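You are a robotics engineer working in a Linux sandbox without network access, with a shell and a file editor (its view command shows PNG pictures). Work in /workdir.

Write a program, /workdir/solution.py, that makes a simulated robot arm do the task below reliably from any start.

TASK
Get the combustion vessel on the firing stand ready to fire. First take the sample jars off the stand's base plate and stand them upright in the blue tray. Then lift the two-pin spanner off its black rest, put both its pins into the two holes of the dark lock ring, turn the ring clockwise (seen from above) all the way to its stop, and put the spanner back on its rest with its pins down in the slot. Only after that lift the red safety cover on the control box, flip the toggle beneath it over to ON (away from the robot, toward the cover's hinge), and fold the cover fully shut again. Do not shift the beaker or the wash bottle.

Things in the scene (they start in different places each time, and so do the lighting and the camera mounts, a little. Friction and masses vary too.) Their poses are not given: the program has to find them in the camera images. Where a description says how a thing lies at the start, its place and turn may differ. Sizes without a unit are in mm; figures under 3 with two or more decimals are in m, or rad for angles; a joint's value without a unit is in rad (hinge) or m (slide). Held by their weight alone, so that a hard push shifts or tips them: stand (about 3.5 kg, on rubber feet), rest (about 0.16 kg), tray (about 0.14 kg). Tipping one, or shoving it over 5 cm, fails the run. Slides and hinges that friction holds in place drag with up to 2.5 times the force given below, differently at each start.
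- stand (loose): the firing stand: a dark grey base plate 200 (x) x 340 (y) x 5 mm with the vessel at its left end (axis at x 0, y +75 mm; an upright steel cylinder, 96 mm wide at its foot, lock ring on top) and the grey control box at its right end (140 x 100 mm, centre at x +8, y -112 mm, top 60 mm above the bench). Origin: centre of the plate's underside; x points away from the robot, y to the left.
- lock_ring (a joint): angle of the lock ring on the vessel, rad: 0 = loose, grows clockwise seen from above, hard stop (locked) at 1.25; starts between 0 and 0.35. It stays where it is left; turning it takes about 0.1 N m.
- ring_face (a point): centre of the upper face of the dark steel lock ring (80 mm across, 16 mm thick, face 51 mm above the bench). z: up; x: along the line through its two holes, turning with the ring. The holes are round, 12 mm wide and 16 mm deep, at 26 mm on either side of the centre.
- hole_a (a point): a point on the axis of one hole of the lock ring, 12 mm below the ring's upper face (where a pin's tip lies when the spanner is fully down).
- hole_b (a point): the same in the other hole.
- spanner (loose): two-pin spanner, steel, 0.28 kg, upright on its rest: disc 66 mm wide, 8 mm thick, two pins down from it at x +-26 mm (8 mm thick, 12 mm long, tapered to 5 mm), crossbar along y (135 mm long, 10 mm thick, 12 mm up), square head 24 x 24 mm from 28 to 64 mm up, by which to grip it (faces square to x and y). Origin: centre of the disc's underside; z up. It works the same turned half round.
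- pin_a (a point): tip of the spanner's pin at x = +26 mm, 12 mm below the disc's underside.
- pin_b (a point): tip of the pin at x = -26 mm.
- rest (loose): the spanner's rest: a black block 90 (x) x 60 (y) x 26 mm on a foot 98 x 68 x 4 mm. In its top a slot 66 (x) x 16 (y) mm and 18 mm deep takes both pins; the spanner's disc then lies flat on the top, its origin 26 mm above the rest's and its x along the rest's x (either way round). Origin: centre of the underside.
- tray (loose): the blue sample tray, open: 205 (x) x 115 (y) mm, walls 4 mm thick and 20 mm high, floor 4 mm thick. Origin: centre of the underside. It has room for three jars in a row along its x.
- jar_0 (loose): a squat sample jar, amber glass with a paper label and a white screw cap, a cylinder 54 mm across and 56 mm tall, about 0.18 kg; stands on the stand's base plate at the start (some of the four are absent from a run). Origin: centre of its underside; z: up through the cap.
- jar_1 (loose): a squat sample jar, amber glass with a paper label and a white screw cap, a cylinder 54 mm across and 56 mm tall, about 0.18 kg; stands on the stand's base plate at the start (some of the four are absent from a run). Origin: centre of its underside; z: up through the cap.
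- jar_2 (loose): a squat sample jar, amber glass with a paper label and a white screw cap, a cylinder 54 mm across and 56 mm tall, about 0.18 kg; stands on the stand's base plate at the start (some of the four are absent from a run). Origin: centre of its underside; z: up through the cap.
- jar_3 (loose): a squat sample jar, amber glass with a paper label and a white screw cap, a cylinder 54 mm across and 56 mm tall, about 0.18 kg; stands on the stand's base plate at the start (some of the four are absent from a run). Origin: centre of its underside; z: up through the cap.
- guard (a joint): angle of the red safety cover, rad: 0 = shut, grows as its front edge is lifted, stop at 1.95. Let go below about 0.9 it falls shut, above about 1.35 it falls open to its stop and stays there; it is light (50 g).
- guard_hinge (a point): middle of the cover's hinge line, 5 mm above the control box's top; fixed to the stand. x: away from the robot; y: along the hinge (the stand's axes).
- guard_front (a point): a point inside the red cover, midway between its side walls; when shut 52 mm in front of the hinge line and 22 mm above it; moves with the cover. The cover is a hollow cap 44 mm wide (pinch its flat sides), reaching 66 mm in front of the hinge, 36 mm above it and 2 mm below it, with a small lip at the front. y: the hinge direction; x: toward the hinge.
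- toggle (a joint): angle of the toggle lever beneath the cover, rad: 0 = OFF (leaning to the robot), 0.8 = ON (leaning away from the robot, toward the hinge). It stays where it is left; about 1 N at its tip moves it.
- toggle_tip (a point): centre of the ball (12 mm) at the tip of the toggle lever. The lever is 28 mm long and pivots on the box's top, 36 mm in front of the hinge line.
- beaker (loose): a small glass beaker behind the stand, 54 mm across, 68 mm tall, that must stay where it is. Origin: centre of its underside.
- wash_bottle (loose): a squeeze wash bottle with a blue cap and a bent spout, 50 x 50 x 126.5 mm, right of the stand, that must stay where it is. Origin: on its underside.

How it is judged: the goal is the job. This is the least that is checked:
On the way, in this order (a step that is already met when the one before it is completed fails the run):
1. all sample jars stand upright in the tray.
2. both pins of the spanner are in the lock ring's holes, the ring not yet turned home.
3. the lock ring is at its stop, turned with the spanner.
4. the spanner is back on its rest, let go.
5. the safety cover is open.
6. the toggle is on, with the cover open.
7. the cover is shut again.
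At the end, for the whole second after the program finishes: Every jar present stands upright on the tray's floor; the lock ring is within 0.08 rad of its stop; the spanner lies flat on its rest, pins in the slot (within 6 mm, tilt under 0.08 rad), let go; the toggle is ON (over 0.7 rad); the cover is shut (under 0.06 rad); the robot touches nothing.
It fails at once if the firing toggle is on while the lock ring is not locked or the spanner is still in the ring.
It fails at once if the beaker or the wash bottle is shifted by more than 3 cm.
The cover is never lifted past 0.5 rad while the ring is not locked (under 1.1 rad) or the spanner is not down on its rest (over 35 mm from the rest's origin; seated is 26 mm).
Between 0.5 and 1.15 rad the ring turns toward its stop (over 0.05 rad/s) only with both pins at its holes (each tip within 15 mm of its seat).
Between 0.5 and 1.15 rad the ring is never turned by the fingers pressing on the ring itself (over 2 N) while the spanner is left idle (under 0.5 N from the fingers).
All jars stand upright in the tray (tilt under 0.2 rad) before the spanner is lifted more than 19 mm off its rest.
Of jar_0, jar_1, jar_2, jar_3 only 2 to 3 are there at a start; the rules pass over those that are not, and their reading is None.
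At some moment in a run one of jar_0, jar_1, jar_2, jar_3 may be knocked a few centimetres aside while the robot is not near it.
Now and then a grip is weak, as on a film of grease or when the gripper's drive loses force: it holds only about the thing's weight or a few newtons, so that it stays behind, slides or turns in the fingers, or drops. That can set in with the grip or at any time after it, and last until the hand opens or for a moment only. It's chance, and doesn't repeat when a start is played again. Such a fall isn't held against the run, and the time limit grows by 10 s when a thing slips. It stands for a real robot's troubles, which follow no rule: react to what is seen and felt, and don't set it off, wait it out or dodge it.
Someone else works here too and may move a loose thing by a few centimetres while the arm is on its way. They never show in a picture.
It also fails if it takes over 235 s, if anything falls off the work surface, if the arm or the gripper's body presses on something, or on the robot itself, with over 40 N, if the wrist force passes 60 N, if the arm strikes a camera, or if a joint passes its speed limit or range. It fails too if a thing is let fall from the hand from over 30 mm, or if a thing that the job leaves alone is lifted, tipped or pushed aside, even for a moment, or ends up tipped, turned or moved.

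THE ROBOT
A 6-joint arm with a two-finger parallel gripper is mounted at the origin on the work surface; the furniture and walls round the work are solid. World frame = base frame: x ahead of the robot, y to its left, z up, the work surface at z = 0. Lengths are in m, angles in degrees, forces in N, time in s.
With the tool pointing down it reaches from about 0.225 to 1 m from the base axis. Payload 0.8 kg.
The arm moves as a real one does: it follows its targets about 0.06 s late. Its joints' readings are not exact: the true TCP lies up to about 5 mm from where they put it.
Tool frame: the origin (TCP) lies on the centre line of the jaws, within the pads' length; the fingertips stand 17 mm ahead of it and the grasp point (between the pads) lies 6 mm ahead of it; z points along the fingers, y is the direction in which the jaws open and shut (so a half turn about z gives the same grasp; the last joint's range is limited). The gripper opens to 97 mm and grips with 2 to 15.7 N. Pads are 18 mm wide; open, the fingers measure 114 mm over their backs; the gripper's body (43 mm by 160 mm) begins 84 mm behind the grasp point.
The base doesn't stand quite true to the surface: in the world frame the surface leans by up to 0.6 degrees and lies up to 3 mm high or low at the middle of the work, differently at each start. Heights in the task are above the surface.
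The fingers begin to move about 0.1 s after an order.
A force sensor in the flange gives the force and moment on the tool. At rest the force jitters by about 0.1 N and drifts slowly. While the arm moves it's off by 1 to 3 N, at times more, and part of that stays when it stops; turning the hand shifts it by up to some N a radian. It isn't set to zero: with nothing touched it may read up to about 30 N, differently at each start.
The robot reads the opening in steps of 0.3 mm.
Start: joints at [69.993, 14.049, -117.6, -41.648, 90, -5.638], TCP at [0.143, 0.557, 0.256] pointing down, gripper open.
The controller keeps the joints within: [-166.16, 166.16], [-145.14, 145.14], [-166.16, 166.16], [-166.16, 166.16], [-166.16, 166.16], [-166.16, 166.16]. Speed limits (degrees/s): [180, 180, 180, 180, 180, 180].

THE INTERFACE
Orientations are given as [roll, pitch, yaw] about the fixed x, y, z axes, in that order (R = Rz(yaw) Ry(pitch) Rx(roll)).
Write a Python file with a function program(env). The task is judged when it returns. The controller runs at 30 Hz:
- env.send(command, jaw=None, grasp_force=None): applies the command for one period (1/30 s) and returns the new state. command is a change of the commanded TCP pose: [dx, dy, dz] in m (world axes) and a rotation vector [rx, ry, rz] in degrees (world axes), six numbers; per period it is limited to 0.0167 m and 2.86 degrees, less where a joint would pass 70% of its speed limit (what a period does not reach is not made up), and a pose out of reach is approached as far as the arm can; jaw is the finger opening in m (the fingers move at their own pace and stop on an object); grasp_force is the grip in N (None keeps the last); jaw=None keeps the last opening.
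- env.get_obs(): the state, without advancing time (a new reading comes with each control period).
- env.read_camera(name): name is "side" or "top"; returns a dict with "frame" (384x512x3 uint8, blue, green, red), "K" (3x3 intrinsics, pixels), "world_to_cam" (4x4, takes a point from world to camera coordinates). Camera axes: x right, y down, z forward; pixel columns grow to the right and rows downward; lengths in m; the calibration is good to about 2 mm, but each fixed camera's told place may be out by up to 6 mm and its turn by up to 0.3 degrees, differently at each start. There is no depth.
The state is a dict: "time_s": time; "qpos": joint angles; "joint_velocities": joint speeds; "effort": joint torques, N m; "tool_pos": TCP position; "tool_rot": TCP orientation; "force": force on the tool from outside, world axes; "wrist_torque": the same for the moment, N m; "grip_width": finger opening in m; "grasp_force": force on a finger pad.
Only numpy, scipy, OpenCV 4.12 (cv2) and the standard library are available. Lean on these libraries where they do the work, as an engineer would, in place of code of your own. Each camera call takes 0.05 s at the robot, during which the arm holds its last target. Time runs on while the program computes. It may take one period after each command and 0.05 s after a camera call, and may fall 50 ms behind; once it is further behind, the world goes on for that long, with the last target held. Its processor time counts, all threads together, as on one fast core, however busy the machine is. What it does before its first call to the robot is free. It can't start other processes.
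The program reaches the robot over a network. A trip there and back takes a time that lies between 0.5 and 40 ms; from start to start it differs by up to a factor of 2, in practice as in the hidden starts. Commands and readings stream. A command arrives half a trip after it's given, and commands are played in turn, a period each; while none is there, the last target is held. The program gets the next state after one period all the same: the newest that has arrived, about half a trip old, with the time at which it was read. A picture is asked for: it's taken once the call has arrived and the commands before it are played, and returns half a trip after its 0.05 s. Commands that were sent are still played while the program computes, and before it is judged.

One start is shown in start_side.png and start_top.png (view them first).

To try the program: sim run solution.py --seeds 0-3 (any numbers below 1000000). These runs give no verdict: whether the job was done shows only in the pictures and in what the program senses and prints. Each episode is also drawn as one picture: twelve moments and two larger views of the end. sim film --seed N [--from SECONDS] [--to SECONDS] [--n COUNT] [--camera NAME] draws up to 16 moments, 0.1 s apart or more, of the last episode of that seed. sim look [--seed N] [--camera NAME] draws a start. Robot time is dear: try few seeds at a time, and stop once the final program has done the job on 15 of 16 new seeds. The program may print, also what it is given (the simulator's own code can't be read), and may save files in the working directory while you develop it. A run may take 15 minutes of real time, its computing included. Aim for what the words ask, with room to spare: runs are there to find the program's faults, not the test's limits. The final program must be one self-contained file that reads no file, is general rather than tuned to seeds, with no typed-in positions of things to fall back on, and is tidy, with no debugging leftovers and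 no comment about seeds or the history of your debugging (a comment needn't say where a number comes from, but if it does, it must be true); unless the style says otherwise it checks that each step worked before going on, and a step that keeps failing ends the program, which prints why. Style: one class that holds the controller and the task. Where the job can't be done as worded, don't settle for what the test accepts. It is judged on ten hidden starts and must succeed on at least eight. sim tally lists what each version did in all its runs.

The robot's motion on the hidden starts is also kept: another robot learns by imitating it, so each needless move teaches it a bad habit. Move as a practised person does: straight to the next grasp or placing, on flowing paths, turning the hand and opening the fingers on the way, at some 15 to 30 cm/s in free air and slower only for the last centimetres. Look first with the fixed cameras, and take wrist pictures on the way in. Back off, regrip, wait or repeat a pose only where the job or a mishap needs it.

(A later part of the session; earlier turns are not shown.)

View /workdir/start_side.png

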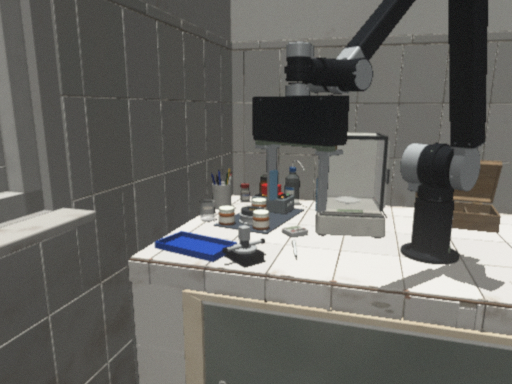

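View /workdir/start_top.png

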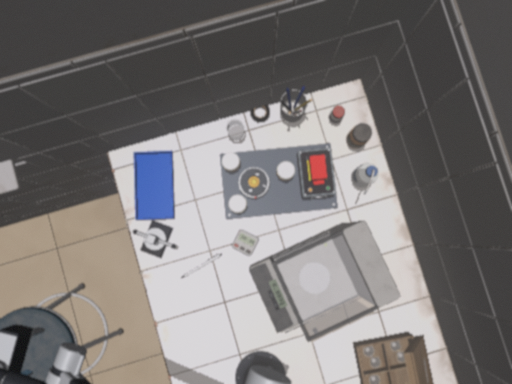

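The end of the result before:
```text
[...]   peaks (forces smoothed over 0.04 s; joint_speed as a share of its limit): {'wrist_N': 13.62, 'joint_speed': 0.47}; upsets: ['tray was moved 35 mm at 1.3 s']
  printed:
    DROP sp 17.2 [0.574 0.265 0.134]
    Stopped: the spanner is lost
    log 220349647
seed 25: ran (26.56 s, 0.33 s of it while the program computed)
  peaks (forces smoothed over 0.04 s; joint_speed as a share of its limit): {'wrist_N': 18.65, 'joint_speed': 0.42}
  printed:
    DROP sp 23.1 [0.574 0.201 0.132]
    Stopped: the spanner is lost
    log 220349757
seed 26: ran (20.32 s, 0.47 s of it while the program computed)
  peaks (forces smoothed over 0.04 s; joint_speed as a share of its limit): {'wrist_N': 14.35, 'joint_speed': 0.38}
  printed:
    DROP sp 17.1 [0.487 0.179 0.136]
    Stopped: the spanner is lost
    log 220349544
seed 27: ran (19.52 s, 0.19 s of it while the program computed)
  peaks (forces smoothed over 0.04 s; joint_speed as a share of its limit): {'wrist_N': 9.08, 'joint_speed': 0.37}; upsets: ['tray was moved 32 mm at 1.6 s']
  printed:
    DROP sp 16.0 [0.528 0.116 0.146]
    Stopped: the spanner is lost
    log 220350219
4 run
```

```bash
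cd /workdir; python3 fin.py 220236839 220236289 220236524 220236490 220349647 220349757 220349544 220350219 2>&1 | cut -c1-150
```

View /workdir/t.png

```text
220236839 ring 0.15 [[3.0, 8.0], [-65.0, -13.0]] stand moved [ 0.1  0.1 -0.9] rest [ 0.  -0.   1.7] []
220236289 ring 0.20 [[62.0, -10.0], [-58.0, -9.0]] stand moved [-0.1 -0.1  0.1] rest [ 0.  -0.   0.6] []
220236524 ring 0.16 [[-71.0, 13.0]] stand moved [ 0.  -0.1 -0.3] rest [-0.4  0.1  4. ] []
220236490 ring 0.23 [[-47.0, 1.0]] stand moved [-0.1 -0.2  0.7] rest [0.  0.  0.4] []
220349647 ring 0.19 [[33.0, 0.0], [-46.0, -0.0]] stand moved [-0.  -0.1  0.9] rest [-0.2 -0.2 -1.7] [(2.7, 0.19)]
220349757 ring -0.06 [[67.0, -9.0], [-59.0, -9.0], [2.0, 9.0]] stand moved [-0.4  0.5  1.3] rest [ 0.2 -0.4  6.1] []
220349544 ring 0.28 [[34.0, -2.0], [-46.0, -1.0]] stand moved [0.1 0.1 1.1] rest [  0.1   0.6 -17. ] [(2.4, 0.18)]
220350219 ring 0.32 [[33.0, -1.0], [-47.0, 1.0]] stand moved [0.  0.1 0.3] rest [-0.2  0.7 -0.8] []
```

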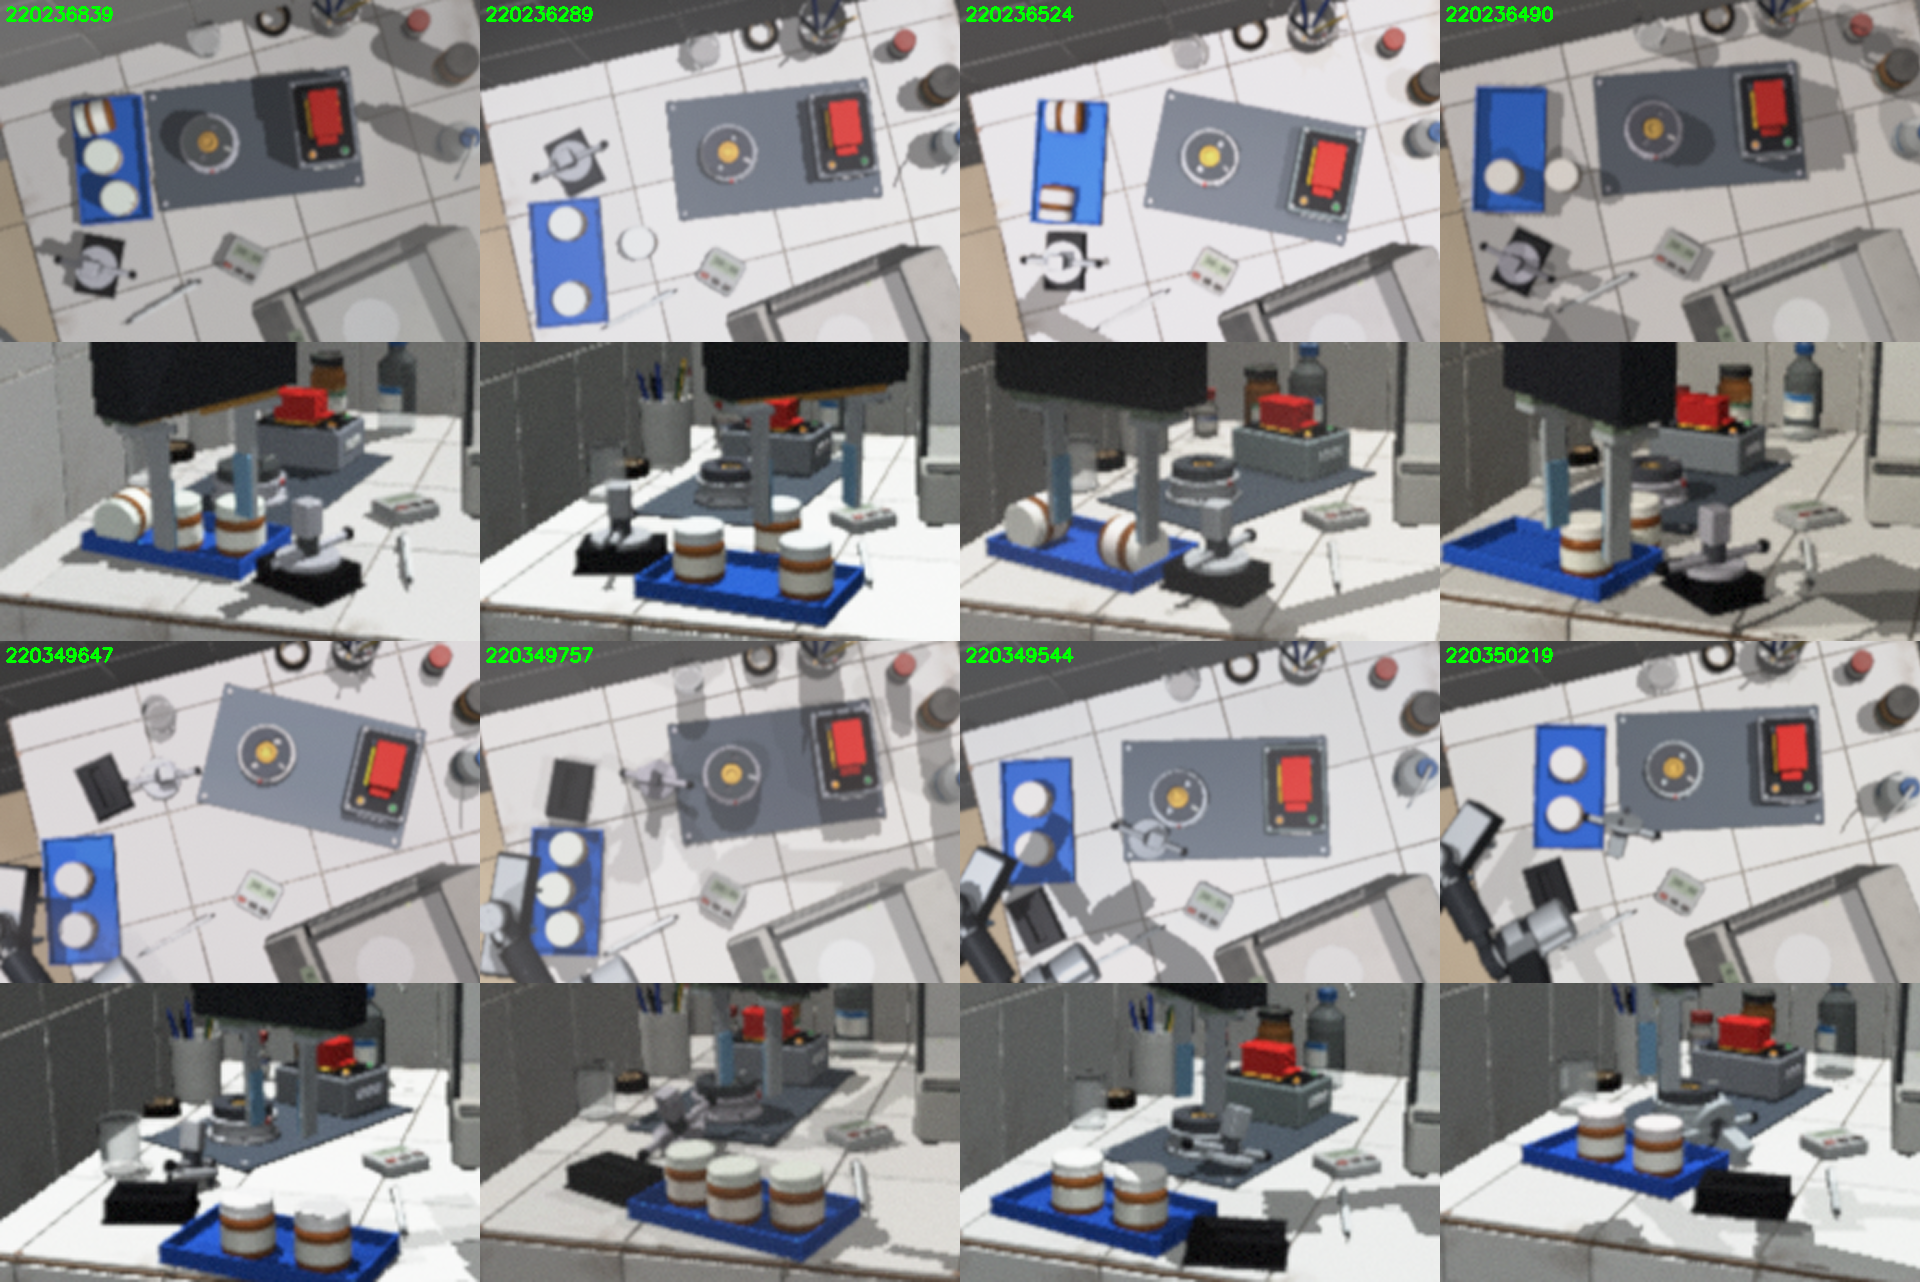

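```bash
cd /workdir; cat > a12.py <<'E'
from lg import *
from off import Env
def mk(tag):
    d=load(tag);p=d['pics'][-2];q=[x for x in d['pics'] if 'stand' in x][-1]
    r=S.FiringPrep(Env(p['obs'],p['cam'],d['pics'][-1]['cam']));r.sightings=list(d['sight']);r.stand,r.tray,r.rest=q['stand'],q['tray'],q['rest'];r.fixtures=d['fix'];r.top_view();return r,p['cam']
if __name__=='__main__':
  L=[]
  for tag,pts in (('220236839',[(95,118)]),('220236524',[(105,116),(97,203)]),('220236289',[(157,243)]),('220236490',[(122,175)]),('220349647',[(160,137)]),('220349757',[(175,138)]),('220349544',[(190,197)]),('220350219',[(185,187)])):
    r,c=mk(tag)
    for u in pts:
        xy=back(c,(u[0]/1.85+115,u[1]/1.85+105),.04);L.append(cross(rect(c,np.r_[xy,.045],0,.06,.075,.00025)));print(tag,xy)
    v=r.view;ce=np.r_[(r.stand[:2]+r.tray[:2])/2,0];sc=r.match(v,S.OUTLINES.jar,ce,100)
    for px in np.argwhere((sc==S.maximum_filter(sc,9))&(sc>.35)):
        f=r.refine(v,S.OUTLINES.jar,r.shifted(v,S.OUTLINES.jar,ce,px[::-1]-100))
        disc=np.c_[S.to_world(f.pose,np.vstack([k*S.OUTLINES.jar[:,:2] for k in (.3,.65)])),np.full(64,.06)];w=r.sample(v,v.channels[1],disc);g=r.sample(v,v.channels[0],disc)
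        rim=np.c_[S.to_world(f.pose,1.04*S.OUTLINES.jar[:,:2]),np.full(32,.04)];w2=np.sort(r.sample(v,v.channels[1],rim))[-6:].mean()
        if f.fit>.4 and np.median(g)>95 and f.firm:print('     ',f.pose[:2].round(3),'sc %.2f fit %.2f warmspread %.0f greyspread %.0f amber %.0f'%(sc[tuple(px)],f.fit,np.ptp(w),np.ptp(g),w2-np.median(w)))
  cv2.imwrite('t.png',grid(L,3))
E
python3 a12.py
```

View /workdir/t.png

```text
220236839 [0.6241 0.2618]
      [0.745 0.043] sc 0.44 fit 0.44 warmspread 5 greyspread 15 amber 2
      [0.621 0.267] sc 0.63 fit 0.44 warmspread 61 greyspread 140 amber 53
      [0.562 0.25 ] sc 0.78 fit 0.78 warmspread 2 greyspread 2 amber 4
      [0.495 0.224] sc 0.78 fit 0.81 warmspread 2 greyspread 4 amber -2
220236524 [0.6416 0.275 ]
220236524 [0.5004 0.2845]
      [0.64  0.281] sc 0.40 fit 0.59 warmspread 84 greyspread 134 amber 60
      [ 0.542 -0.142] sc 0.44 fit 0.44 warmspread 22 greyspread 27 amber 2
      [0.498 0.289] sc 0.61 fit 0.56 warmspread 81 greyspread 127 amber 36
      [0.445 0.323] sc 0.39 fit 0.41 warmspread 1 greyspread 1 amber 2
      [0.415 0.268] sc 0.47 fit 0.44 warmspread 6 greyspread 144 amber 2
      [ 0.409 -0.101] sc 0.38 fit 0.44 warmspread 1 greyspread 1 amber 6
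220236289 [0.4417 0.1765]
      [ 0.617 -0.155] sc 0.39 fit 0.41 warmspread 41 greyspread 28 amber 1
      [0.472 0.29 ] sc 0.79 fit 0.97 warmspread 2 greyspread 1 amber 0
      [0.445 0.175] sc 0.46 fit 0.59 warmspread 1 greyspread 2 amber 5
      [ 0.415 -0.093] sc 0.40 fit 0.47 warmspread 1 greyspread 1 amber 4
      [0.352 0.279] sc 0.78 fit 1.00 warmspread 1 greyspread 1 amber -0
220236490 [0.5191 0.2191]
      [ 0.78  -0.072] sc 0.47 fit 0.50 warmspread 6 greyspread 71 amber 4
      [0.755 0.022] sc 0.43 fit 0.41 warmspread 6 greyspread 80 amber 1
      [0.6   0.381] sc 0.50 fit 0.47 warmspread 7 greyspread 3 amber 2
      [0.515 0.313] sc 0.80 fit 1.00 warmspread 2 greyspread 2 amber -1
      [0.519 0.219] sc 0.77 fit 0.94 warmspread 2 greyspread 2 amber -1
      [0.325 0.239] sc 0.40 fit 0.47 warmspread 6 greyspread 75 amber 1
220349647 [0.5737 0.1986]
      [ 0.774 -0.063] sc 0.53 fit 0.44 warmspread 3 greyspread 146 amber 3
      [0.741 0.058] sc 0.52 fit 0.50 warmspread 1 greyspread 1 amber 6
      [ 0.712 -0.054] sc 0.48 fit 0.50 warmspread 1 greyspread 2 amber 1
      [0.54  0.214] sc 0.39 fit 0.44 warmspread 9 greyspread 47 amber 6
      [ 0.46  -0.076] sc 0.38 fit 0.44 warmspread 1 greyspread 3 amber 6
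      [0.414 0.333] sc 0.78 fit 0.91 warmspread 1 greyspread 2 amber 7
      [0.335 0.326] sc 0.78 fit 1.00 warmspread 1 greyspread 8 amber -0
220349757 [0.5752 0.1422]
      [ 0.773 -0.071] sc 0.52 fit 0.47 warmspread 3 greyspread 119 amber 3
      [0.74  0.049] sc 0.45 fit 0.50 warmspread 2 greyspread 26 amber 4
      [0.462 0.278] sc 0.81 fit 1.00 warmspread 1 greyspread 4 amber 6
      [0.398 0.296] sc 0.60 fit 1.00 warmspread 3 greyspread 42 amber 4
      [ 0.405 -0.1  ] sc 0.42 fit 0.47 warmspread 4 greyspread 20 amber 4
      [0.336 0.28 ] sc 0.81 fit 0.97 warmspread 1 greyspread 1 amber 6
220349544 [0.4971 0.1301]
      [ 0.779 -0.113] sc 0.47 fit 0.59 warmspread 51 greyspread 130 amber 8
      [ 0.771 -0.068] sc 0.53 fit 0.56 warmspread 4 greyspread 123 amber 3
      [0.686 0.253] sc 0.37 fit 0.41 warmspread 2 greyspread 2 amber 3
      [ 0.599 -0.098] sc 0.39 fit 0.44 warmspread 8 greyspread 4 amber 0
      [0.591 0.387] sc 0.50 fit 0.41 warmspread 19 greyspread 25 amber 3
      [ 0.563 -0.099] sc 0.37 fit 0.41 warmspread 41 greyspread 22 amber 1
      [0.561 0.319] sc 0.80 fit 1.00 warmspread 1 greyspread 1 amber 6
      [0.482 0.316] sc 0.65 fit 1.00 warmspread 6 greyspread 73 amber 13
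      [ 0.404 -0.094] sc 0.39 fit 0.41 warmspread 2 greyspread 2 amber 4
220350219 [0.4981 0.1213]
      [ 0.783 -0.074] sc 0.43 fit 0.47 warmspread 2 greyspread 93 amber 2
      [0.757 0.024] sc 0.50 fit 0.44 warmspread 9 greyspread 43 amber 5
      [ 0.645 -0.138] sc 0.41 fit 0.41 warmspread 31 greyspread 22 amber 1
      [0.6   0.218] sc 0.81 fit 1.00 warmspread 1 greyspread 1 amber 4
      [ 0.607 -0.141] sc 0.45 fit 0.50 warmspread 60 greyspread 42 amber 1
      [0.52  0.219] sc 0.82 fit 1.00 warmspread 1 greyspread 1 amber -0
      [ 0.413 -0.103] sc 0.40 fit 0.47 warmspread 1 greyspread 2 amber 5
```

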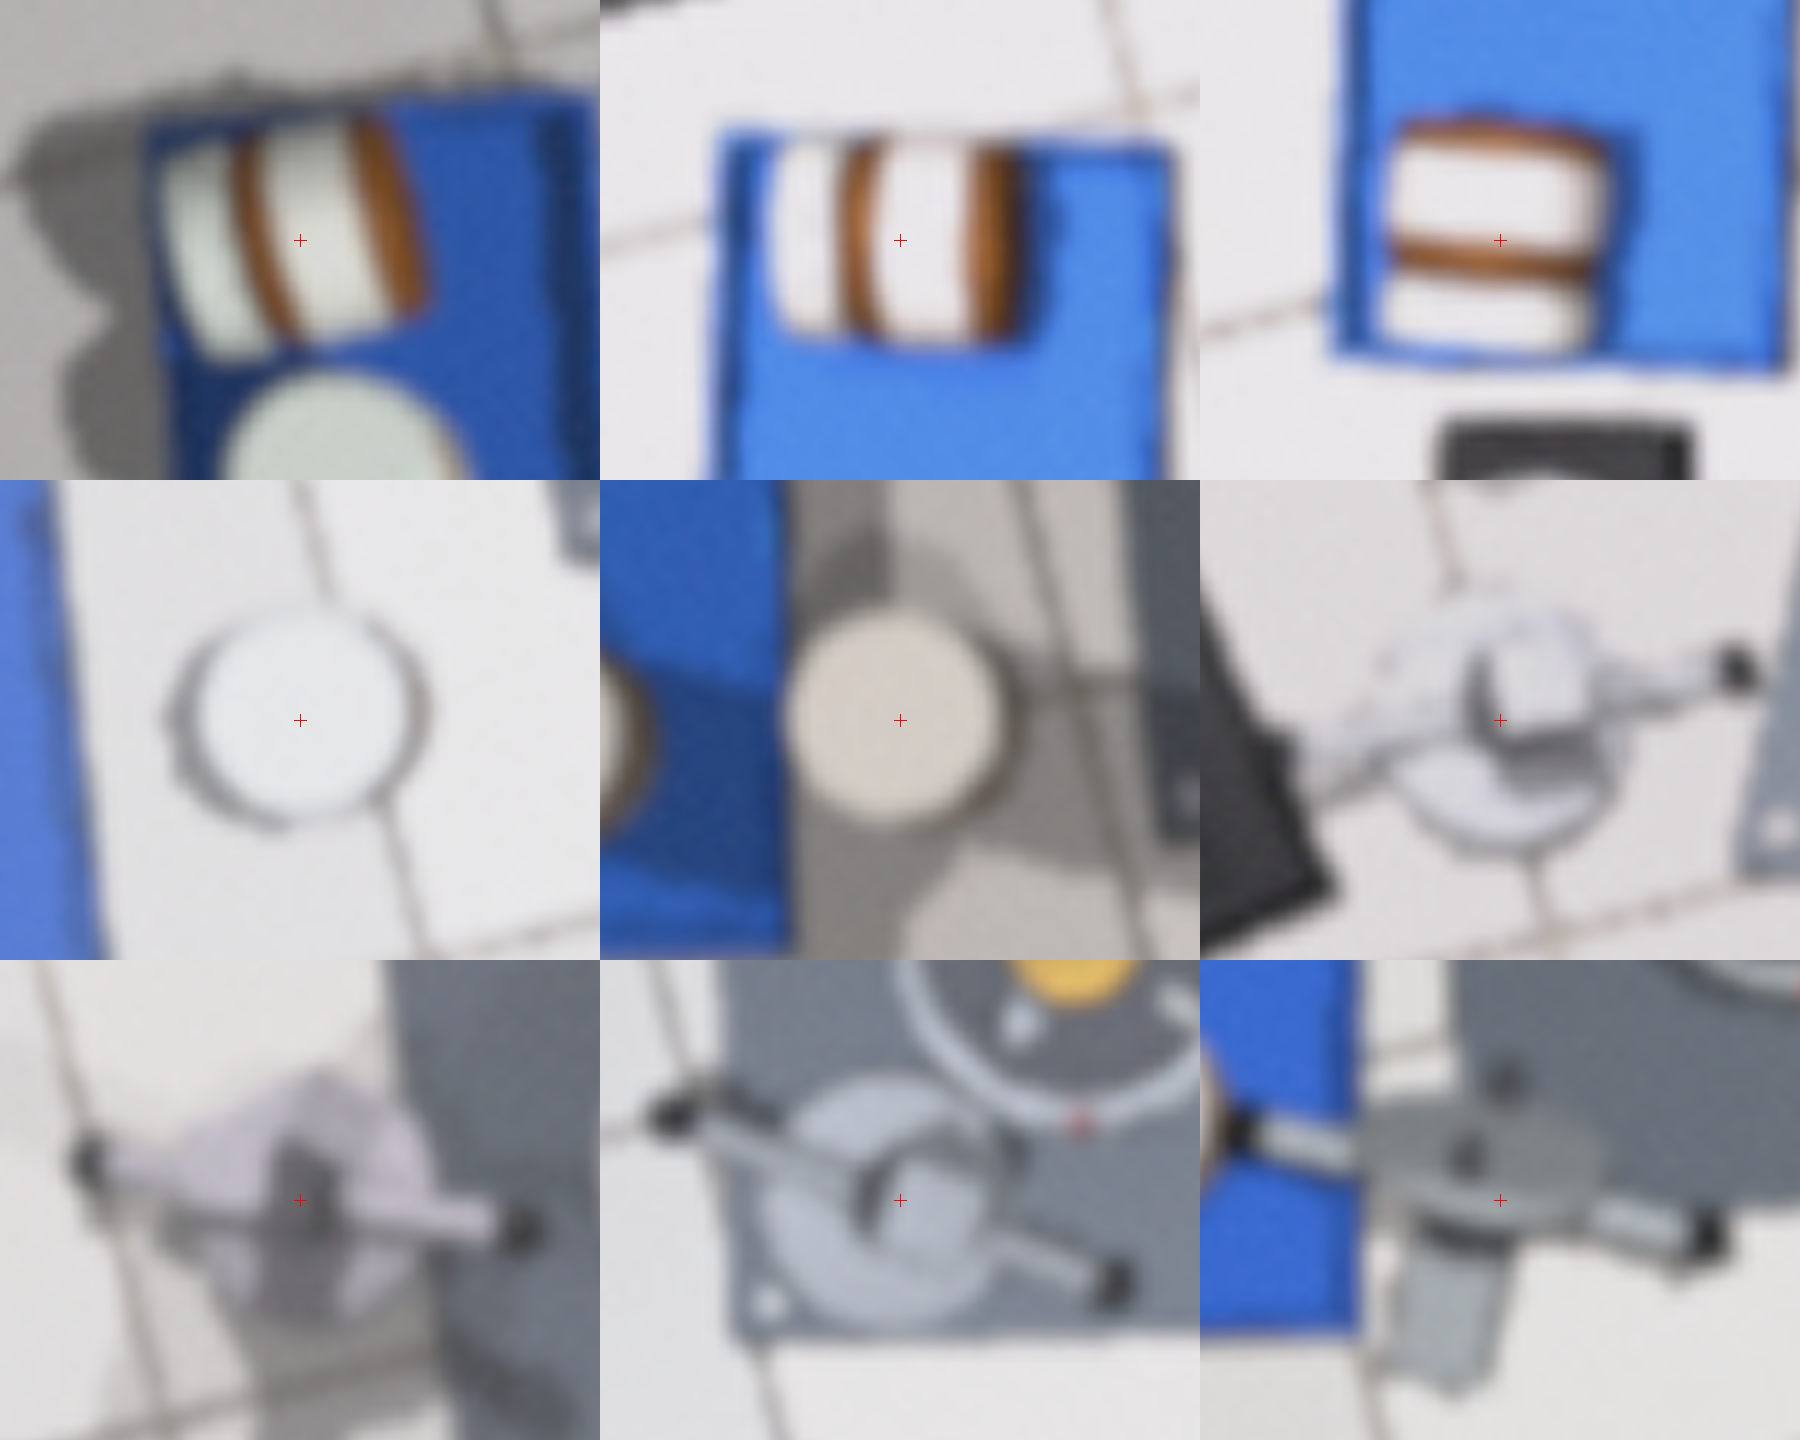

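```bash
cd /workdir; python3 - <<'E'
from ed import *
# outlines
rep("""    return SimpleNamespace(
        stand=""","""    lying_jar = [[x, y, 1, 0, *[JAR_RADIUS + np.sqrt(JAR_RADIUS ** 2 - y ** 2)] * 2, channel, sign * flip]
                 for x, sign in ((-0.0215, 1), (0.0015, -1), (0.010, 1)) for y in np.linspace(-0.02, 0.02, 6)
                 for channel, flip in ((GREY, 1), (WARM, -1))]
    lying_jar += [[x, side * JAR_RADIUS, 0, side, JAR_RADIUS, JAR_RADIUS, *edge] for side in (-1, 1) for x, *edge in
                  [(x, GREY, -1) for x in (-0.017, -0.012, -0.007, -0.002, 0.015, 0.02, 0.025)]
                  + [(x, WARM, -1) for x in (-0.025, 0.004, 0.007)]]
    return SimpleNamespace(
        lying_jar=np.array(lying_jar),
        tipped_spanner=np.vstack([round_edges(0.006, (0.006, 0.006), GREY, 1, (0, 0.062), 14),
                                  round_edges(0.006, (0.040, 0.040), GREY, 1, (0, -0.055), 14),
                                  box_edges((0.024, 0.024), (0.073, 0.073), GREY, -1, (0, 0.0176), 0.004)]),
        stand=""")
rep("COVER_WIDTH, COVER_JAW","SPANNER_TIP = np.radians(16)  # its tilt on the bench, resting on its pins and one knob\nCOVER_WIDTH, COVER_JAW")
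s0=open('solution.py').read()
import ed
ed.s=ed.s.replace("SPANNER_TIP = np.radians(16)  # its tilt on the bench, resting on its pins and one knob\n","",0)
between("        self.jars, self.jar_count","    # ------------------------------------------------------------------ motion",'''        self.jars, self.jar_count = [], 0  # where the standing jars are, and how many there should be
        self.stray = None  # where a jar that has gone missing was last
        self.ring = None  # the lock ring's angle
        self.spanner_on = "rest"  # or "hand", "ring", "bench", or None while it is lost
        self.spanner = None  # x, y, height and yaw of its origin, as last found
        self.held_at = np.zeros(2)  # a held thing's origin from the TCP: along the hand's yaw, and up
        self.carry_lean = 0.0  # the hand's lean at which the held thing is upright

''')
rep("np.r_[np.linalg.norm(self.tray[:2]) * turn(bearing)[:, 0], self.goal()[2:4], 0]","np.r_[np.linalg.norm(self.tray[:2]) * turn(bearing)[:, 0], self.goal()[2:]]")
rep("""        self.aim(pose)
        self.play()
        self.look()
""","""        self.aim(pose)
        self.play()
        self.hold(0.1)
        self.look()
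""")
rep('''    def height_to_clear(''','''    def holding_pose(self, origin, yaw):
        """The hand's pose, at that yaw, that has the held thing upright at origin."""
        xy = origin[:2] - self.held_at[0] * turn(yaw)[:, 0]
        return np.r_[xy, origin[2] - self.held_at[1], yaw, self.carry_lean]

    def support(self, xy):
        """Height of the surface at a place."""
        if np.linalg.norm(to_local(self.stand, xy) - VESSEL) < 0.03:
            return RING_TOP
        for pose, half, height in ((self.rest, (0.045, 0.03), REST_TOP), (self.tray, TRAY_INSIDE, TRAY_FLOOR),
                                   (self.stand, (0.1, 0.17), PLATE_TOP)):
            if (abs(to_local(pose, xy)) < half).all():
                return height
        return 0.0

    def height_to_clear(''')
between("    def find_jars","    def ring_angle",'''    def find_jars(self, view):
        """Update the jars from the white caps in sight; those the arm hides stay as they were."""
        centre, reach = np.r_[(self.stand[:2] + self.tray[:2]) / 2, 0], 100
        score = self.match(view, OUTLINES.jar, centre, reach)
        caps = []
        for row, column in np.argwhere((score == maximum_filter(score, 9)) & (score > 0.35)):
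            guess = self.shifted(view, OUTLINES.jar, centre, np.array([column, row]) - reach)
            on_stand = (abs(to_local(self.stand, guess[:2])) < (0.11, 0.18)).all()
            if on_stand or self.in_tray(guess[:2]):
                likely = score[row, column] > 0.5
            else:  # on the white bench a cap is faint, so it is only looked for where one may be
                likely = (any(np.linalg.norm(guess[:2] - jar) < 0.01 for jar in self.jars)
                          or self.stray is not None and np.linalg.norm(guess[:2] - self.stray) < 0.13)
            if not likely or np.linalg.norm(guess[:2] - self.rest[:2]) < 0.04:
                continue
            found = self.refine(view, OUTLINES.jar, guess)
            inside = np.c_[to_world(found.pose, 0.6 * OUTLINES.jar[:, :2]), OUTLINES.jar[:, 4]]
            grey, warm = (self.sample(view, channel, inside) for channel in view.channels)
            if found.firm and found.seen > 0.7 and found.fit > 0.5 and np.median(grey) > 90 and np.ptp(warm) < 30:
                caps.append(found)
        jars = [cap.pose[:2] for cap in sorted(caps, key=lambda cap: -cap.fit)]
        gone = [jar for jar in self.jars if all(np.linalg.norm(jar - other) > 0.045 for other in jars)]
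        for jar in gone:
            rim, _ = self.place_outline(view, OUTLINES.jar, np.r_[jar, 0])
            if self.sample(view, view.hidden, rim, smooth=False).mean() > 0.1:
                jars.append(jar)
            else:
                self.stray = jar
        self.jars = jars[:self.jar_count or None]
        if len(self.jars) == self.jar_count:
            self.stray = None

''')
rep("self.jars = self.find_jars(view)","self.find_jars(view)")
rep('''        return angles[np.argmax(scores)]
''','''        angle = angles[np.argmax(scores)]
        return 0.0 if angle < 0.5 else COVER_STOP if angle > 1.3 else angle  # it falls to either end
''')
between("    def jar_grasp","def program(env)",'''    def jar_grasp(self, jar):
        """The grasp with room for the fingers and the arm that turns and leans the hand least."""
        poses = np.array([[*jar, self.support(jar) + JAR_GRIP, yaw, lean]
                          for lean in np.radians([0, 12, 20, 28]) for yaw in YAWS])
        cost = (200 * self.crowding(poses, JAR_JAW, self.obstacles(jar) + self.beaker_zone()) + poses[:, 4]
                + 0.2 * abs(poses[:, 3] - self.goal()[3])
                + 0.15 * abs(poses[:, 3] - nearest_half_turn(self.tray[2], 0)))
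        return poses[np.argmin(cost)]

    def free_spots(self, count):
        """Places in the tray, in its own frame, for count more jars with the widest gaps all round."""
        along, across = (23, 3) if count > 2 else (56, 5)
        spots = np.array([(x, y) for x in np.linspace(-0.06875, 0.06875, along)
                          for y in 0.009 * (np.arange(across) - across // 2)])
        room = (TRAY_INSIDE - (JAR_RADIUS, TRAY_JAW / 2) - abs(spots)).min(1)
        for jar in self.tray_contents():
            room = np.minimum(room, np.linalg.norm(spots - jar, axis=1) - 2 * JAR_RADIUS)
        score = room
        if count > 1:
            score = pairs = np.minimum(np.minimum.outer(room, room), cdist(spots, spots) - 2 * JAR_RADIUS)
        if count > 2:
            score = np.minimum(np.minimum(pairs[:, :, None], pairs[:, None]), pairs)
        return spots[list(np.unravel_index(np.argmax(score), score.shape))]

    def jar_placing(self):
        """A spot and a yaw for the held jar. Far spots fill first, so no jar is carried over another."""
        spots = self.free_spots(max(1, self.jar_count - len(self.tray_contents())))
        choices = [(spot, yaw) for spot in spots for yaw in YAWS]
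        poses = np.array([self.holding_pose(np.r_[to_world(self.tray, spot), TRAY_FLOOR], yaw)
                          for spot, yaw in choices])
        cost = (200 * self.crowding(poses, TRAY_JAW, self.obstacles()) + 0.3 * abs(poses[:, 3] - self.goal()[3])
                - 2 * np.linalg.norm(poses[:, :2] - self.stand[:2], axis=1))
        return choices[np.argmin(cost)]

    def pick_jar(self):
        """Grip the standing jar that is nearest to the tray."""
        jar = min(self.loose_jars(), key=lambda other: np.linalg.norm(other - self.tray[:2]))
        grasp = self.jar_grasp(jar)

        def plan():
            nonlocal jar, grasp
            jar = min(self.loose_jars() or [jar], key=lambda other: np.linalg.norm(other - jar))
            if np.linalg.norm(jar - grasp[:2]) > 0.004:
                grasp = self.jar_grasp(jar)
            return self.for_arm(np.r_[jar, grasp[2:]])

        clear = self.height_to_clear(self.command, jar, 0.06) + FINGERTIP + 0.012
        self.rise(clear)
        self.jaw = JAR_JAW
        target = self.travel(plan, clear, (0.12,) if self.sightings else (0.12, 0))
        if not (self.reach(target) and self.close_on(2 * JAR_RADIUS, FIRM_GRIP)):
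            return False
        self.held_at, self.carry_lean = np.array([0, -JAR_GRIP]), target[4]
        self.jars = [other for other in self.jars if np.linalg.norm(other - jar) > JAR_RADIUS]
        return True

    def pick_lying_jar(self):
        """Grip a jar that has fallen over, leaning toward its cap so that a quarter turn rights it."""
        found = self.search(self.view, OUTLINES.lying_jar, np.r_[self.stray, 0], 60, np.pi)
        if found.fit < 0.5:
            return False
        centre, capward = found.pose[:2], found.pose[2]
        yaw = nearest_half_turn(capward, 0.3)
        side = np.sign(np.cos(yaw - capward))
        ahead, above = 0.008, 0.010  # the TCP from the jar's centre
        grip = np.r_[centre + ahead * turn(capward)[:, 0], self.support(centre) + JAR_RADIUS + above]
        poses = np.array([[*grip, yaw, side * lean] for lean in np.radians([45, 52, 38, 60, 30])])
        grasp = poses[np.argmin(self.crowding(poses, JAR_JAW, self.obstacles()).round(3))]
        self.jaw = TRAY_JAW
        target = self.travel(lambda: self.for_arm(grasp), 0.12)
        if not (self.reach(target) and self.close_on(2 * JAR_RADIUS, FIRM_GRIP)):
            return False
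        self.held_at = np.array([side * above, -JAR_HEIGHT / 2 - ahead])
        self.carry_lean, self.stray = grasp[4] - side * np.pi / 2, None
        return True

    def place_jar(self):
        """Carry the held jar to the tray and let go of it there; False if it was lost on the way."""
        contents, (spot, yaw) = self.tray_contents(), self.jar_placing()

        def plan():
            nonlocal contents, spot, yaw
            now = self.tray_contents()
            if len(now) != len(contents) or (now and cdist(now, contents).min(1).max() > 0.005):
                contents, (spot, yaw) = now, self.jar_placing()
            return self.for_arm(self.holding_pose(np.r_[to_world(self.tray, spot), TRAY_FLOOR], yaw))

        def lost():
            return not self.holds(2 * JAR_RADIUS)

        for _ in range(TRIES):
            tallest = self.height_to_clear(self.command, to_world(self.tray, spot), JAR_RADIUS + 0.012)
            if abs(self.command[4] - self.carry_lean) > 0.1:
                tallest = max(tallest, PLATE_TOP + JAR_HEIGHT) + 0.015
            target = self.travel(plan, max(tallest + JAR_GRIP + 0.014, self.command[2] + 0.04), (0.07,), lost)
            height = None if target is None else self.touch_down(target[2], 0.006, 4)
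            if lost():
                self.stray = self.obs["tool_pos"][:2]
                return False
            if height is not None and height > 0.008:
                # Either the jar has slid down in the fingers, or something is now in its way.
                self.look()
                if height > 0.03 or np.linalg.norm((plan() - target)[:2]) > 0.004:
                    self.stand_back()
                    continue
            self.release(TRAY_JAW)
            self.jars.append(to_world(self.tray, spot))
            self.look()
            return True
        raise RuntimeError("there is no clear place in the tray to set the jar down")

    def jars_cleared(self):
        return len(self.tray_contents()) == self.jar_count

    def clear_jars(self):
        failures = 0
        while not self.jars_cleared():
            picked = self.pick_jar() if len(self.jars) == self.jar_count else failures and self.pick_lying_jar()
            if picked and self.place_jar():
                continue
            failures += 1
            if failures > TRIES:
                raise RuntimeError("a jar could not be " + ("found" if self.stray is not None else "moved to the tray"))
            self.halt()
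            self.release(TRAY_JAW)
            self.stand_back(0.09 if self.stray is None else 0.2)

    # ----------------------------------------------------------------- spanner

    def least_lean(self, poses, opening, near=0.0):
        """The lean closest to near that leaves the arm room at all the poses."""
        leans = np.radians(np.arange(0, 36, 4))
        trials = np.array([[*pose[:4], lean] for lean in leans for pose in poses])
        crowding = self.crowding(trials, opening).reshape(len(leans), -1).max(1)
        return leans[np.argmin(200 * crowding + abs(leans - near))]

    def seat_on_ring(self, angle):
        """The spanner's origin and yaw with its pins in the holes of the ring at that angle."""
        return np.r_[to_world(self.stand, VESSEL), RING_TOP, self.stand[2] + HOLES_LOCKED + RING_TRAVEL - angle]

    def seat_on_rest(self):
        return np.r_[self.rest[:2], REST_TOP, nearest_half_turn(self.rest[2], -0.3)]

    def spanner_pose(self, seat):
        """The hand's pose that has the spanner at seat; the jaws shut along the line of its pins."""
        return self.holding_pose(seat, seat[3] + np.pi / 2)

    def find_spanner(self, near):
        """Note where the last picture shows the spanner: on its rest, in the ring, or fallen near a place."""
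        for name, seat, sweep in (("rest", self.seat_on_rest(), 0.2), ("ring", self.seat_on_ring(0.6), 0.8)):
            outline = OUTLINES.spanner + (seat[2] - REST_TOP) * np.array([0, 0, 0, 0, 1, 1, 0, 0])
            found = self.search(self.view, outline, seat[[0, 1, 3]], 2, sweep)
            if found.fit > 0.6 and found.seen > 0.7 and np.linalg.norm(found.pose[:2] - seat[:2]) < 0.0055:
                self.spanner_on, self.spanner = name, np.r_[found.pose[:2], seat[2], found.pose[2]]
                return
        found = self.search(self.view, OUTLINES.tipped_spanner, np.r_[near[:2], 0], 40, np.pi)
        floor = self.support(found.pose[:2])
        outline = OUTLINES.tipped_spanner + floor * np.array([0, 0, 0, 0, 1, 1, 0, 0])
        found = self.search(self.view, outline, found.pose, 4, 0.0)
        self.spanner_on = "bench" if found.fit > 0.5 else None
        self.spanner = np.r_[found.pose[:2], floor + PIN_LENGTH, found.pose[2]]

    def pick_spanner(self, undisturbed):
        """Grip the spanner by its head. While undisturbed, it lies square on its rest."""
        def seat():
            return self.seat_on_rest() if undisturbed else self.spanner

        def plan():
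            if self.spanner_on != "bench":
                return self.for_arm(self.spanner_pose(seat()))
            low_side = self.spanner[3] + np.pi / 2
            yaw = nearest_half_turn(low_side, 0.9)
            axis = np.r_[np.sin(SPANNER_TIP) * turn(low_side)[:, 0], np.cos(SPANNER_TIP)]
            return self.for_arm(np.r_[self.spanner[:3] + SPANNER_GRIP * axis, yaw,
                                      self.carry_lean + SPANNER_TIP * np.cos(yaw - low_side)])

        self.held_at = np.array([0, -SPANNER_GRIP])
        self.carry_lean = self.least_lean([self.spanner_pose(self.seat_on_ring(a)) for a in (0, RING_TRAVEL)],
                                          HEAD_WIDTH)
        clear = max(seat()[2], REST_TOP) + HEAD_TOP + FINGERTIP + 0.010
        self.rise(clear)
        self.jaw = SPANNER_JAW
        if not (self.reach(self.travel(plan, clear, (0.09,))) and self.close_on(HEAD_WIDTH, FIRM_GRIP)):
            return False
        if self.spanner_on != "bench":
            hand = self.for_camera(self.hand())
            self.held_at = np.array([(seat()[:2] - hand[:2]) @ turn(hand[3])[:, 0], seat()[2] - hand[2]])
        return True

    def spanner_lost(self):
        return not self.holds(HEAD_WIDTH)

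    def seat_spanner(self, seat):
        """Carry the held spanner over to seat() and feel its pins in.

        Returns how far above the seat it came to bear; None if it was lost or the grip gave way.
        """
        def plan():
            return self.for_arm(self.spanner_pose(seat()))

        self.spanner_on = "hand"
        tallest = max(RING_TOP, self.height_to_clear(self.command, seat(), 0.045))
        clear = max(tallest + PIN_LENGTH - self.held_at[1] + 0.010, self.command[2] + 0.04)
        self.aim_height(self.goal()[2] + PIN_LENGTH + 0.004, 0.07)
        self.play(lambda: self.queue[:, 2].sum() < 0.004)
        target = self.travel(plan, clear, (0.11,), self.spanner_lost)
        if target is None:
            return None
        height = self.touch_down(target[2], PIN_LENGTH + 0.005, 8)
        for bearing in np.radians([0, 180, 90, 270, 45, 225, 135, 315]):
            if height is None or self.spanner_lost() or abs(height - PIN_LENGTH) > SEATED:
                break
            # The pins stand on the face beside their holes: try a little way off.
            self.aim_height(target[2] + height + 0.006, NEAR_SPEED)
            self.hold(0.2)
            self.look()
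            self.aim([*(plan()[:2] + 0.0035 * turn(target[3] + bearing)[:, 0]), KEEP, KEEP, KEEP], NEAR_SPEED)
            self.play()
            self.hold(0.15)
            height = self.touch_down(target[2], np.inf, 8)
        print("seat", height)
        return None if self.spanner_lost() else height

    def turn_ring(self):
        """Turn the seated spanner clockwise; True if the ring's stop is felt where it should be."""
        home = self.seat_on_ring(RING_TRAVEL)[3] + np.pi / 2
        width, record = self.obs["grip_width"], []

        def blocked():
            # The torque reading drifts as the hand turns, so it is held against its own trend.
            yaw, torque = self.hand()[3], self.felt(1)[5]
            record.append((yaw, torque))
            past = np.array([row for row in record if 0.06 < row[0] - yaw < 0.4])
            rise = torque - np.polyval(np.polyfit(*past.T, 1), yaw) if len(past) > 6 else 0.0
            if yaw > home + 0.02:
                return self.spanner_lost() or rise > 0.8
            return self.spanner_lost() or rise > 0.17 or self.obs["grip_width"] > width + 0.0012

        # The pins have play in the holes, so the stop comes a little past home.
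        self.aim_height(self.obs["tool_pos"][2] + 0.003, NEAR_SPEED)
        self.aim([KEEP, KEEP, KEEP, min(home + 0.05, self.command[3]), KEEP], turn_speed=0.8)
        self.play(lambda: blocked() or self.command[3] < home + 0.1)
        if self.command[3] < home + 0.1:
            self.aim([KEEP, KEEP, KEEP, home - 0.3, KEEP], turn_speed=0.35)
        felt_stop = self.play(blocked)
        self.halt()
        reached = self.hand()[3]
        print("stop", felt_stop, reached - home)
        self.aim([KEEP, KEEP, KEEP, reached + 0.05, KEEP])
        self.play()
        if felt_stop and reached < home and not self.spanner_lost():
            self.ring = RING_TRAVEL
        return self.ring_locked()

    def ring_locked(self):
        return self.ring > RING_TRAVEL - 0.07

    def use_spanner(self, undisturbed):
        """Pick up the spanner, lock the ring if it is not locked, and set the spanner on its rest.

        One that has fallen, or will not go into the ring, is set on its rest to be gripped afresh.
        True if the ring is locked and the spanner has gone home.
        """
        if not (self.pick_spanner(undisturbed) and self.jars_cleared()):
            return False
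        if self.spanner_on == "rest" and not self.ring_locked():
            height = self.seat_spanner(lambda: self.seat_on_ring(self.ring))
            if height is None:
                return False
            if height < SEATED:
                self.spanner_on = "ring"
        if self.spanner_on == "ring" and not self.ring_locked() and not self.turn_ring():
            return False
        rest, height = self.rest, self.seat_spanner(self.seat_on_rest)
        if not self.spanner_lost() and (height is None or height > SEATED):
            self.stand_back()
            height = self.seat_spanner(self.seat_on_rest)
        return height is not None and height < SEATED and self.ring_locked()

    def lock_ring(self):
        """Lock the ring and return the spanner; both are checked on the way to the cover."""
        for attempt in range(TRIES + 1):
            done = self.use_spanner(attempt == 0)
            place = self.hand()
            self.halt()
            self.release(SPANNER_JAW)
            self.spanner_on = "rest" if done else None
            if done:
                self.approach_cover()
            else:
                self.stand_back(0.18)
            self.find_spanner(place)
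            if self.spanner_on is None:
                raise RuntimeError("the spanner is lost, or lies where it cannot be gripped")
            if not done:
                self.update(self.view)
            if self.spanner_on == "rest":
                self.clear_jars()
                if self.ring_locked():
                    return
        raise RuntimeError("the ring could not be locked and the spanner put back")

    # -------------------------------------------------------- cover and toggle

    def cover_point(self, angle, front=0.052, up=0.022, side=0.0):
        x, z = turn(-angle) @ (-front, up)
        return np.r_[to_world(self.stand, HINGE[:2] + (x, side)), HINGE[2] + z]

    def toggle_point(self, tilt):
        xy = to_world(self.stand, HINGE[:2] + (LEVER * np.sin(tilt) - 0.036, 0))
        return np.r_[xy, BOX_TOP + LEVER * np.cos(tilt)]

    def pinch_pose(self, point, lean):
        """The arm's pose with point between the pads and the jaws shutting along the hinge."""
        upward = np.r_[np.sin(lean) * turn(self.stand[2])[:, 0], np.cos(lean)]
        return self.for_arm(np.r_[point + 0.006 * upward, self.stand[2], lean])

    def box_lean(self, point, near):
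        return self.least_lean([self.for_camera(self.pinch_pose(point, near))], COVER_JAW, near)

    def sweep(self, poses, seconds):
        """Queue a smooth run through evenly spaced poses, the first of which the hand is at."""
        shares = (1 - np.cos(np.linspace(0, np.pi, round(seconds * RATE) + 1))) / 2
        knots = np.linspace(0, 1, len(poses))
        self.enqueue(np.diff([np.interp(shares, knots, axis) for axis in np.transpose(poses)]).T)

    def approach_cover(self):
        """Bring the open hand over the shut cover, unless it is there."""
        lean = self.box_lean(self.cover_point(0), 0.0)
        if np.linalg.norm((self.goal() - self.pinch_pose(self.cover_point(0), lean))[:2]) > 0.01:
            self.rise(0.135)
            self.jaw = COVER_JAW
            self.travel(lambda: self.pinch_pose(self.cover_point(0), lean), 0.135, (0.12,))

    def swing_cover(self, start, end):
        """Pinch the cover's sides at angle start, lead it to angle end and let go."""
        lean = self.box_lean(self.cover_point(start), self.goal()[4])
        self.jaw = COVER_JAW
        if self.reach(self.pinch_pose(self.cover_point(start), lean)) and self.close_on(COVER_WIDTH, COVER_GRIP):
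            self.halt()
            way = np.linspace((start, lean), (end, self.box_lean(self.cover_point(end), lean)), 16)
            self.sweep([self.pinch_pose(self.cover_point(a), b) for a, b in way], 0.4 + 0.55 * abs(end - start))
            if self.play(lambda: self.obs["grip_width"] < COVER_WIDTH - 0.004):
                self.halt()
        self.release(COVER_JAW)

    def open_cover(self):
        """Open the cover, and bring the open fingers either side of the toggle."""
        self.approach_cover()
        angle = 0.0
        for _ in range(TRIES):
            self.swing_cover(angle, 1.7)
            self.hold(0.1)
            ball = self.toggle_point(-TOGGLE_THROW)
            self.aim(self.pinch_pose(ball, self.box_lean(ball, self.goal()[4])), 0.18)
            self.play(lambda: self.way_left() < 0.015)
            if self.cover_angle() == COVER_STOP:
                return
            self.hold(0.5)
            angle = self.cover_angle()
        raise RuntimeError("the cover would not open")

    def push_toggle(self, tilt):
        """Pinch the toggle's ball at that tilt and lead it over; True if its stop is felt."""
        lean = self.goal()[4]
        self.jaw = TOGGLE_JAW
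        if not (self.reach(self.pinch_pose(self.toggle_point(tilt), lean)) and self.close_on(BALL, TOGGLE_GRIP)):
            return False
        self.halt()
        zero, start = self.felt(2), self.obs["tool_pos"]
        ahead = np.r_[turn(self.stand[2])[:, 0], 0]
        onward = np.cos(TOGGLE_THROW) * ahead - (0, 0, np.sin(TOGGLE_THROW))
        needed = LEVER * (np.sin(TOGGLE_THROW) - np.sin(tilt)) - 0.003
        way = [self.toggle_point(min(t, TOGGLE_THROW)) + LEVER * max(0, t - TOGGLE_THROW) * ahead
               for t in np.linspace(tilt, TOGGLE_THROW + 0.35, 12)]
        self.sweep([self.pinch_pose(point, lean) for point in way], 1.1)

        def stopped():
            return (self.obs["tool_pos"] - start) @ ahead > needed and (zero - self.felt())[:3] @ onward > 5.5

        felt_stop = self.play(stopped) or self.hold(0.2, stopped)
        print("toggle", felt_stop, (self.obs["tool_pos"] - start) @ ahead)
        self.halt()
        return felt_stop

    def flip_toggle(self):
        """After a slip the lever may stand anywhere, so its ball is felt for along its way."""
        for tilt in (-TOGGLE_THROW, 0.3, -TOGGLE_THROW, 0.0, 0.3):
            done = self.push_toggle(tilt)
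            self.release(COVER_JAW if done else TOGGLE_JAW)
            self.hold(0.3, lambda: self.obs["grip_width"] > TOGGLE_JAW - 0.002)
            if done:
                return
        raise RuntimeError("the toggle would not go over")

    def shut_cover(self):
        angle = COVER_STOP
        for _ in range(TRIES):
            self.swing_cover(angle, 0.0)
            self.aim_height(0.15)
            self.play()
            angle = self.cover_angle()
            if angle == 0:
                return
        raise RuntimeError("the cover would not shut")

    def run(self):
        self.survey()
        self.clear_jars()
        self.lock_ring()
        self.open_cover()
        self.flip_toggle()
        self.shut_cover()
        self.look()
        if not self.jars_cleared():
            self.clear_jars()
            self.aim_height(0.15)
            self.play()


''')
rep("    def loose_jars(self):","""    def tray_contents(self):
        return [to_local(self.tray, jar) for jar in self.jars if self.in_tray(jar)]

    def loose_jars(self):""")
rep("TRIES = 4\n","TRIES = 4\nYAWS = np.radians(np.arange(-80, 120, 10))\n")
rep("SPANNER_TIP = np","SEATED = 0.006  # the pins are in if it comes to bear less than this above its seat\nSPANNER_TIP = np")
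rep("LEVER, BALL, TOGGLE_THROW = 0.028, 0.012, 0.4  # the toggle leans by its throw either way","LEVER, BALL, TOGGLE_JAW = 0.028, 0.012, 0.030\nTOGGLE_THROW = 0.4  # the lever's tilt from upright, either way")
rep("        rest, height = self.rest, self.seat_spanner(self.seat_on_rest)","        height = self.seat_spanner(self.seat_on_rest)")
rep('''        return (np.maximum(0, 0.010 - self.clearance(poses, opening, solids))
                + np.maximum(0, 0.018 - self.clearance(poses, opening, self.fixtures)))''','''        return (np.maximum(0, 0.010 - self.clearance(poses, opening, solids))
                + np.maximum(0, 0.018 - self.clearance(poses, opening, self.fixtures)))''')
rep("        self.fixtures = []\n","        self.fixtures = [(np.zeros(3), (0, 0), 0.1, 0.3)]  # solids for the arm to avoid; first its own base\n")
save()
E
grep -n "SPANNER_TIP =" solution.py; cat > a13.py <<'E'
from a12 import *
for tag,near in (('220236839',(.52,.2)),('220236524',(.52,.2)),('220236289',(.5,.1)),('220236490',(.52,.18))):
    r,c=mk(tag);r.stray=np.array(near);r.jar_count=3;r.find_jars(r.view);f=r.search(r.view,S.OUTLINES.lying_jar,np.r_[near,0],60,np.pi);print(tag,np.round(r.jars,3).tolist(),f)
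for tag,near in (('220349647',(.57,.22)),('220349757',(.57,.17)),('220349544',(.5,.15)),('220350219',(.53,.1))):
    r,c=mk(tag);se=r.search
    def s2(*a): f=se(*a);print('    ',f);return f
    r.search=s2;r.find_spanner(near);print(tag,r.spanner_on,r.spanner)
E
python3 a13.py
```

```text
36:SPANNER_TIP = np.radians(16)  # its tilt on the bench, resting on its pins and one knob
220236839 [[0.495, 0.224], [0.562, 0.25]] namespace(pose=array([0.6269, 0.2659, 1.7663]), seen=np.float64(1.0), fit=np.float64(0.9464285714285714), firm=np.True_)
220236524 [] namespace(pose=array([ 0.501 ,  0.292 , -3.2513]), seen=np.float64(1.0), fit=np.float64(0.8035714285714286), firm=np.True_)
220236289 [[0.352, 0.279], [0.472, 0.29], [0.445, 0.175]] namespace(pose=array([0.5618, 0.2816, 0.4531]), seen=np.float64(1.0), fit=np.float64(0.2857142857142857), firm=np.True_)
220236490 [[0.515, 0.313], [0.519, 0.219]] namespace(pose=array([0.3773, 0.2736, 1.1729]), seen=np.float64(1.0), fit=np.float64(0.19642857142857142), firm=np.False_)
     namespace(pose=array([0.5499, 0.293 , 0.1897]), seen=np.float64(1.0), fit=np.float64(0.1935483870967742), firm=np.True_)
     namespace(pose=array([ 0.6216,  0.0422, -1.3506]), seen=np.float64(1.0), fit=np.float64(0.3709677419354839), firm=np.True_)
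     namespace(pose=array([ 0.5771,  0.2035, -2.9305]), seen=np.float64(1.0), fit=np.float64(0.625), firm=np.True_)
     namespace(pose=array([ 0.5769,  0.2032, -2.9306]), seen=np.float64(1.0), fit=np.float64(0.625), firm=np.True_)
220349647 bench [ 0.5769  0.2032  0.012  -2.9306]
     namespace(pose=array([ 0.5523,  0.2786, -0.1282]), seen=np.float64(1.0), fit=np.float64(0.0), firm=np.False_)
     namespace(pose=array([ 0.5827,  0.0072, -1.1231]), seen=np.float64(1.0), fit=np.float64(0.25806451612903225), firm=np.False_)
     namespace(pose=array([ 0.683 ,  0.0689, -2.756 ]), seen=np.float64(1.0), fit=np.float64(0.3958333333333333), firm=np.True_)
     namespace(pose=array([ 0.6824,  0.0688, -2.7555]), seen=np.float64(1.0), fit=np.float64(0.3333333333333333), firm=np.True_)
220349757 None [ 0.6824  0.0688  0.012  -2.7555]
     namespace(pose=array([0.3536, 0.3102, 0.4281]), seen=np.float64(0.9032258064516129), fit=np.float64(0.17857142857142858), firm=np.False_)
     namespace(pose=array([ 0.5696,  0.0966, -1.6362]), seen=np.float64(1.0), fit=np.float64(0.43548387096774194), firm=np.True_)
     namespace(pose=array([0.4975, 0.1367, 2.762 ]), seen=np.float64(1.0), fit=np.float64(0.7291666666666666), firm=np.True_)
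     namespace(pose=array([0.4973, 0.136 , 2.7707]), seen=np.float64(1.0), fit=np.float64(0.6875), firm=np.True_)
220349544 bench [0.4973 0.136  0.017  2.7707]
     namespace(pose=array([0.3887, 0.2414, 0.3316]), seen=np.float64(0.6935483870967742), fit=np.float64(0.09302325581395349), firm=np.False_)
     namespace(pose=array([ 0.6027,  0.0587, -0.4789]), seen=np.float64(1.0), fit=np.float64(0.22580645161290322), firm=np.False_)
     namespace(pose=array([0.5512, 0.147 , 1.8209]), seen=np.float64(1.0), fit=np.float64(0.4791666666666667), firm=np.True_)
     namespace(pose=array([0.5508, 0.1466, 1.8327]), seen=np.float64(1.0), fit=np.float64(0.4791666666666667), firm=np.True_)
220350219 None [0.5508 0.1466 0.012  1.8327]
```

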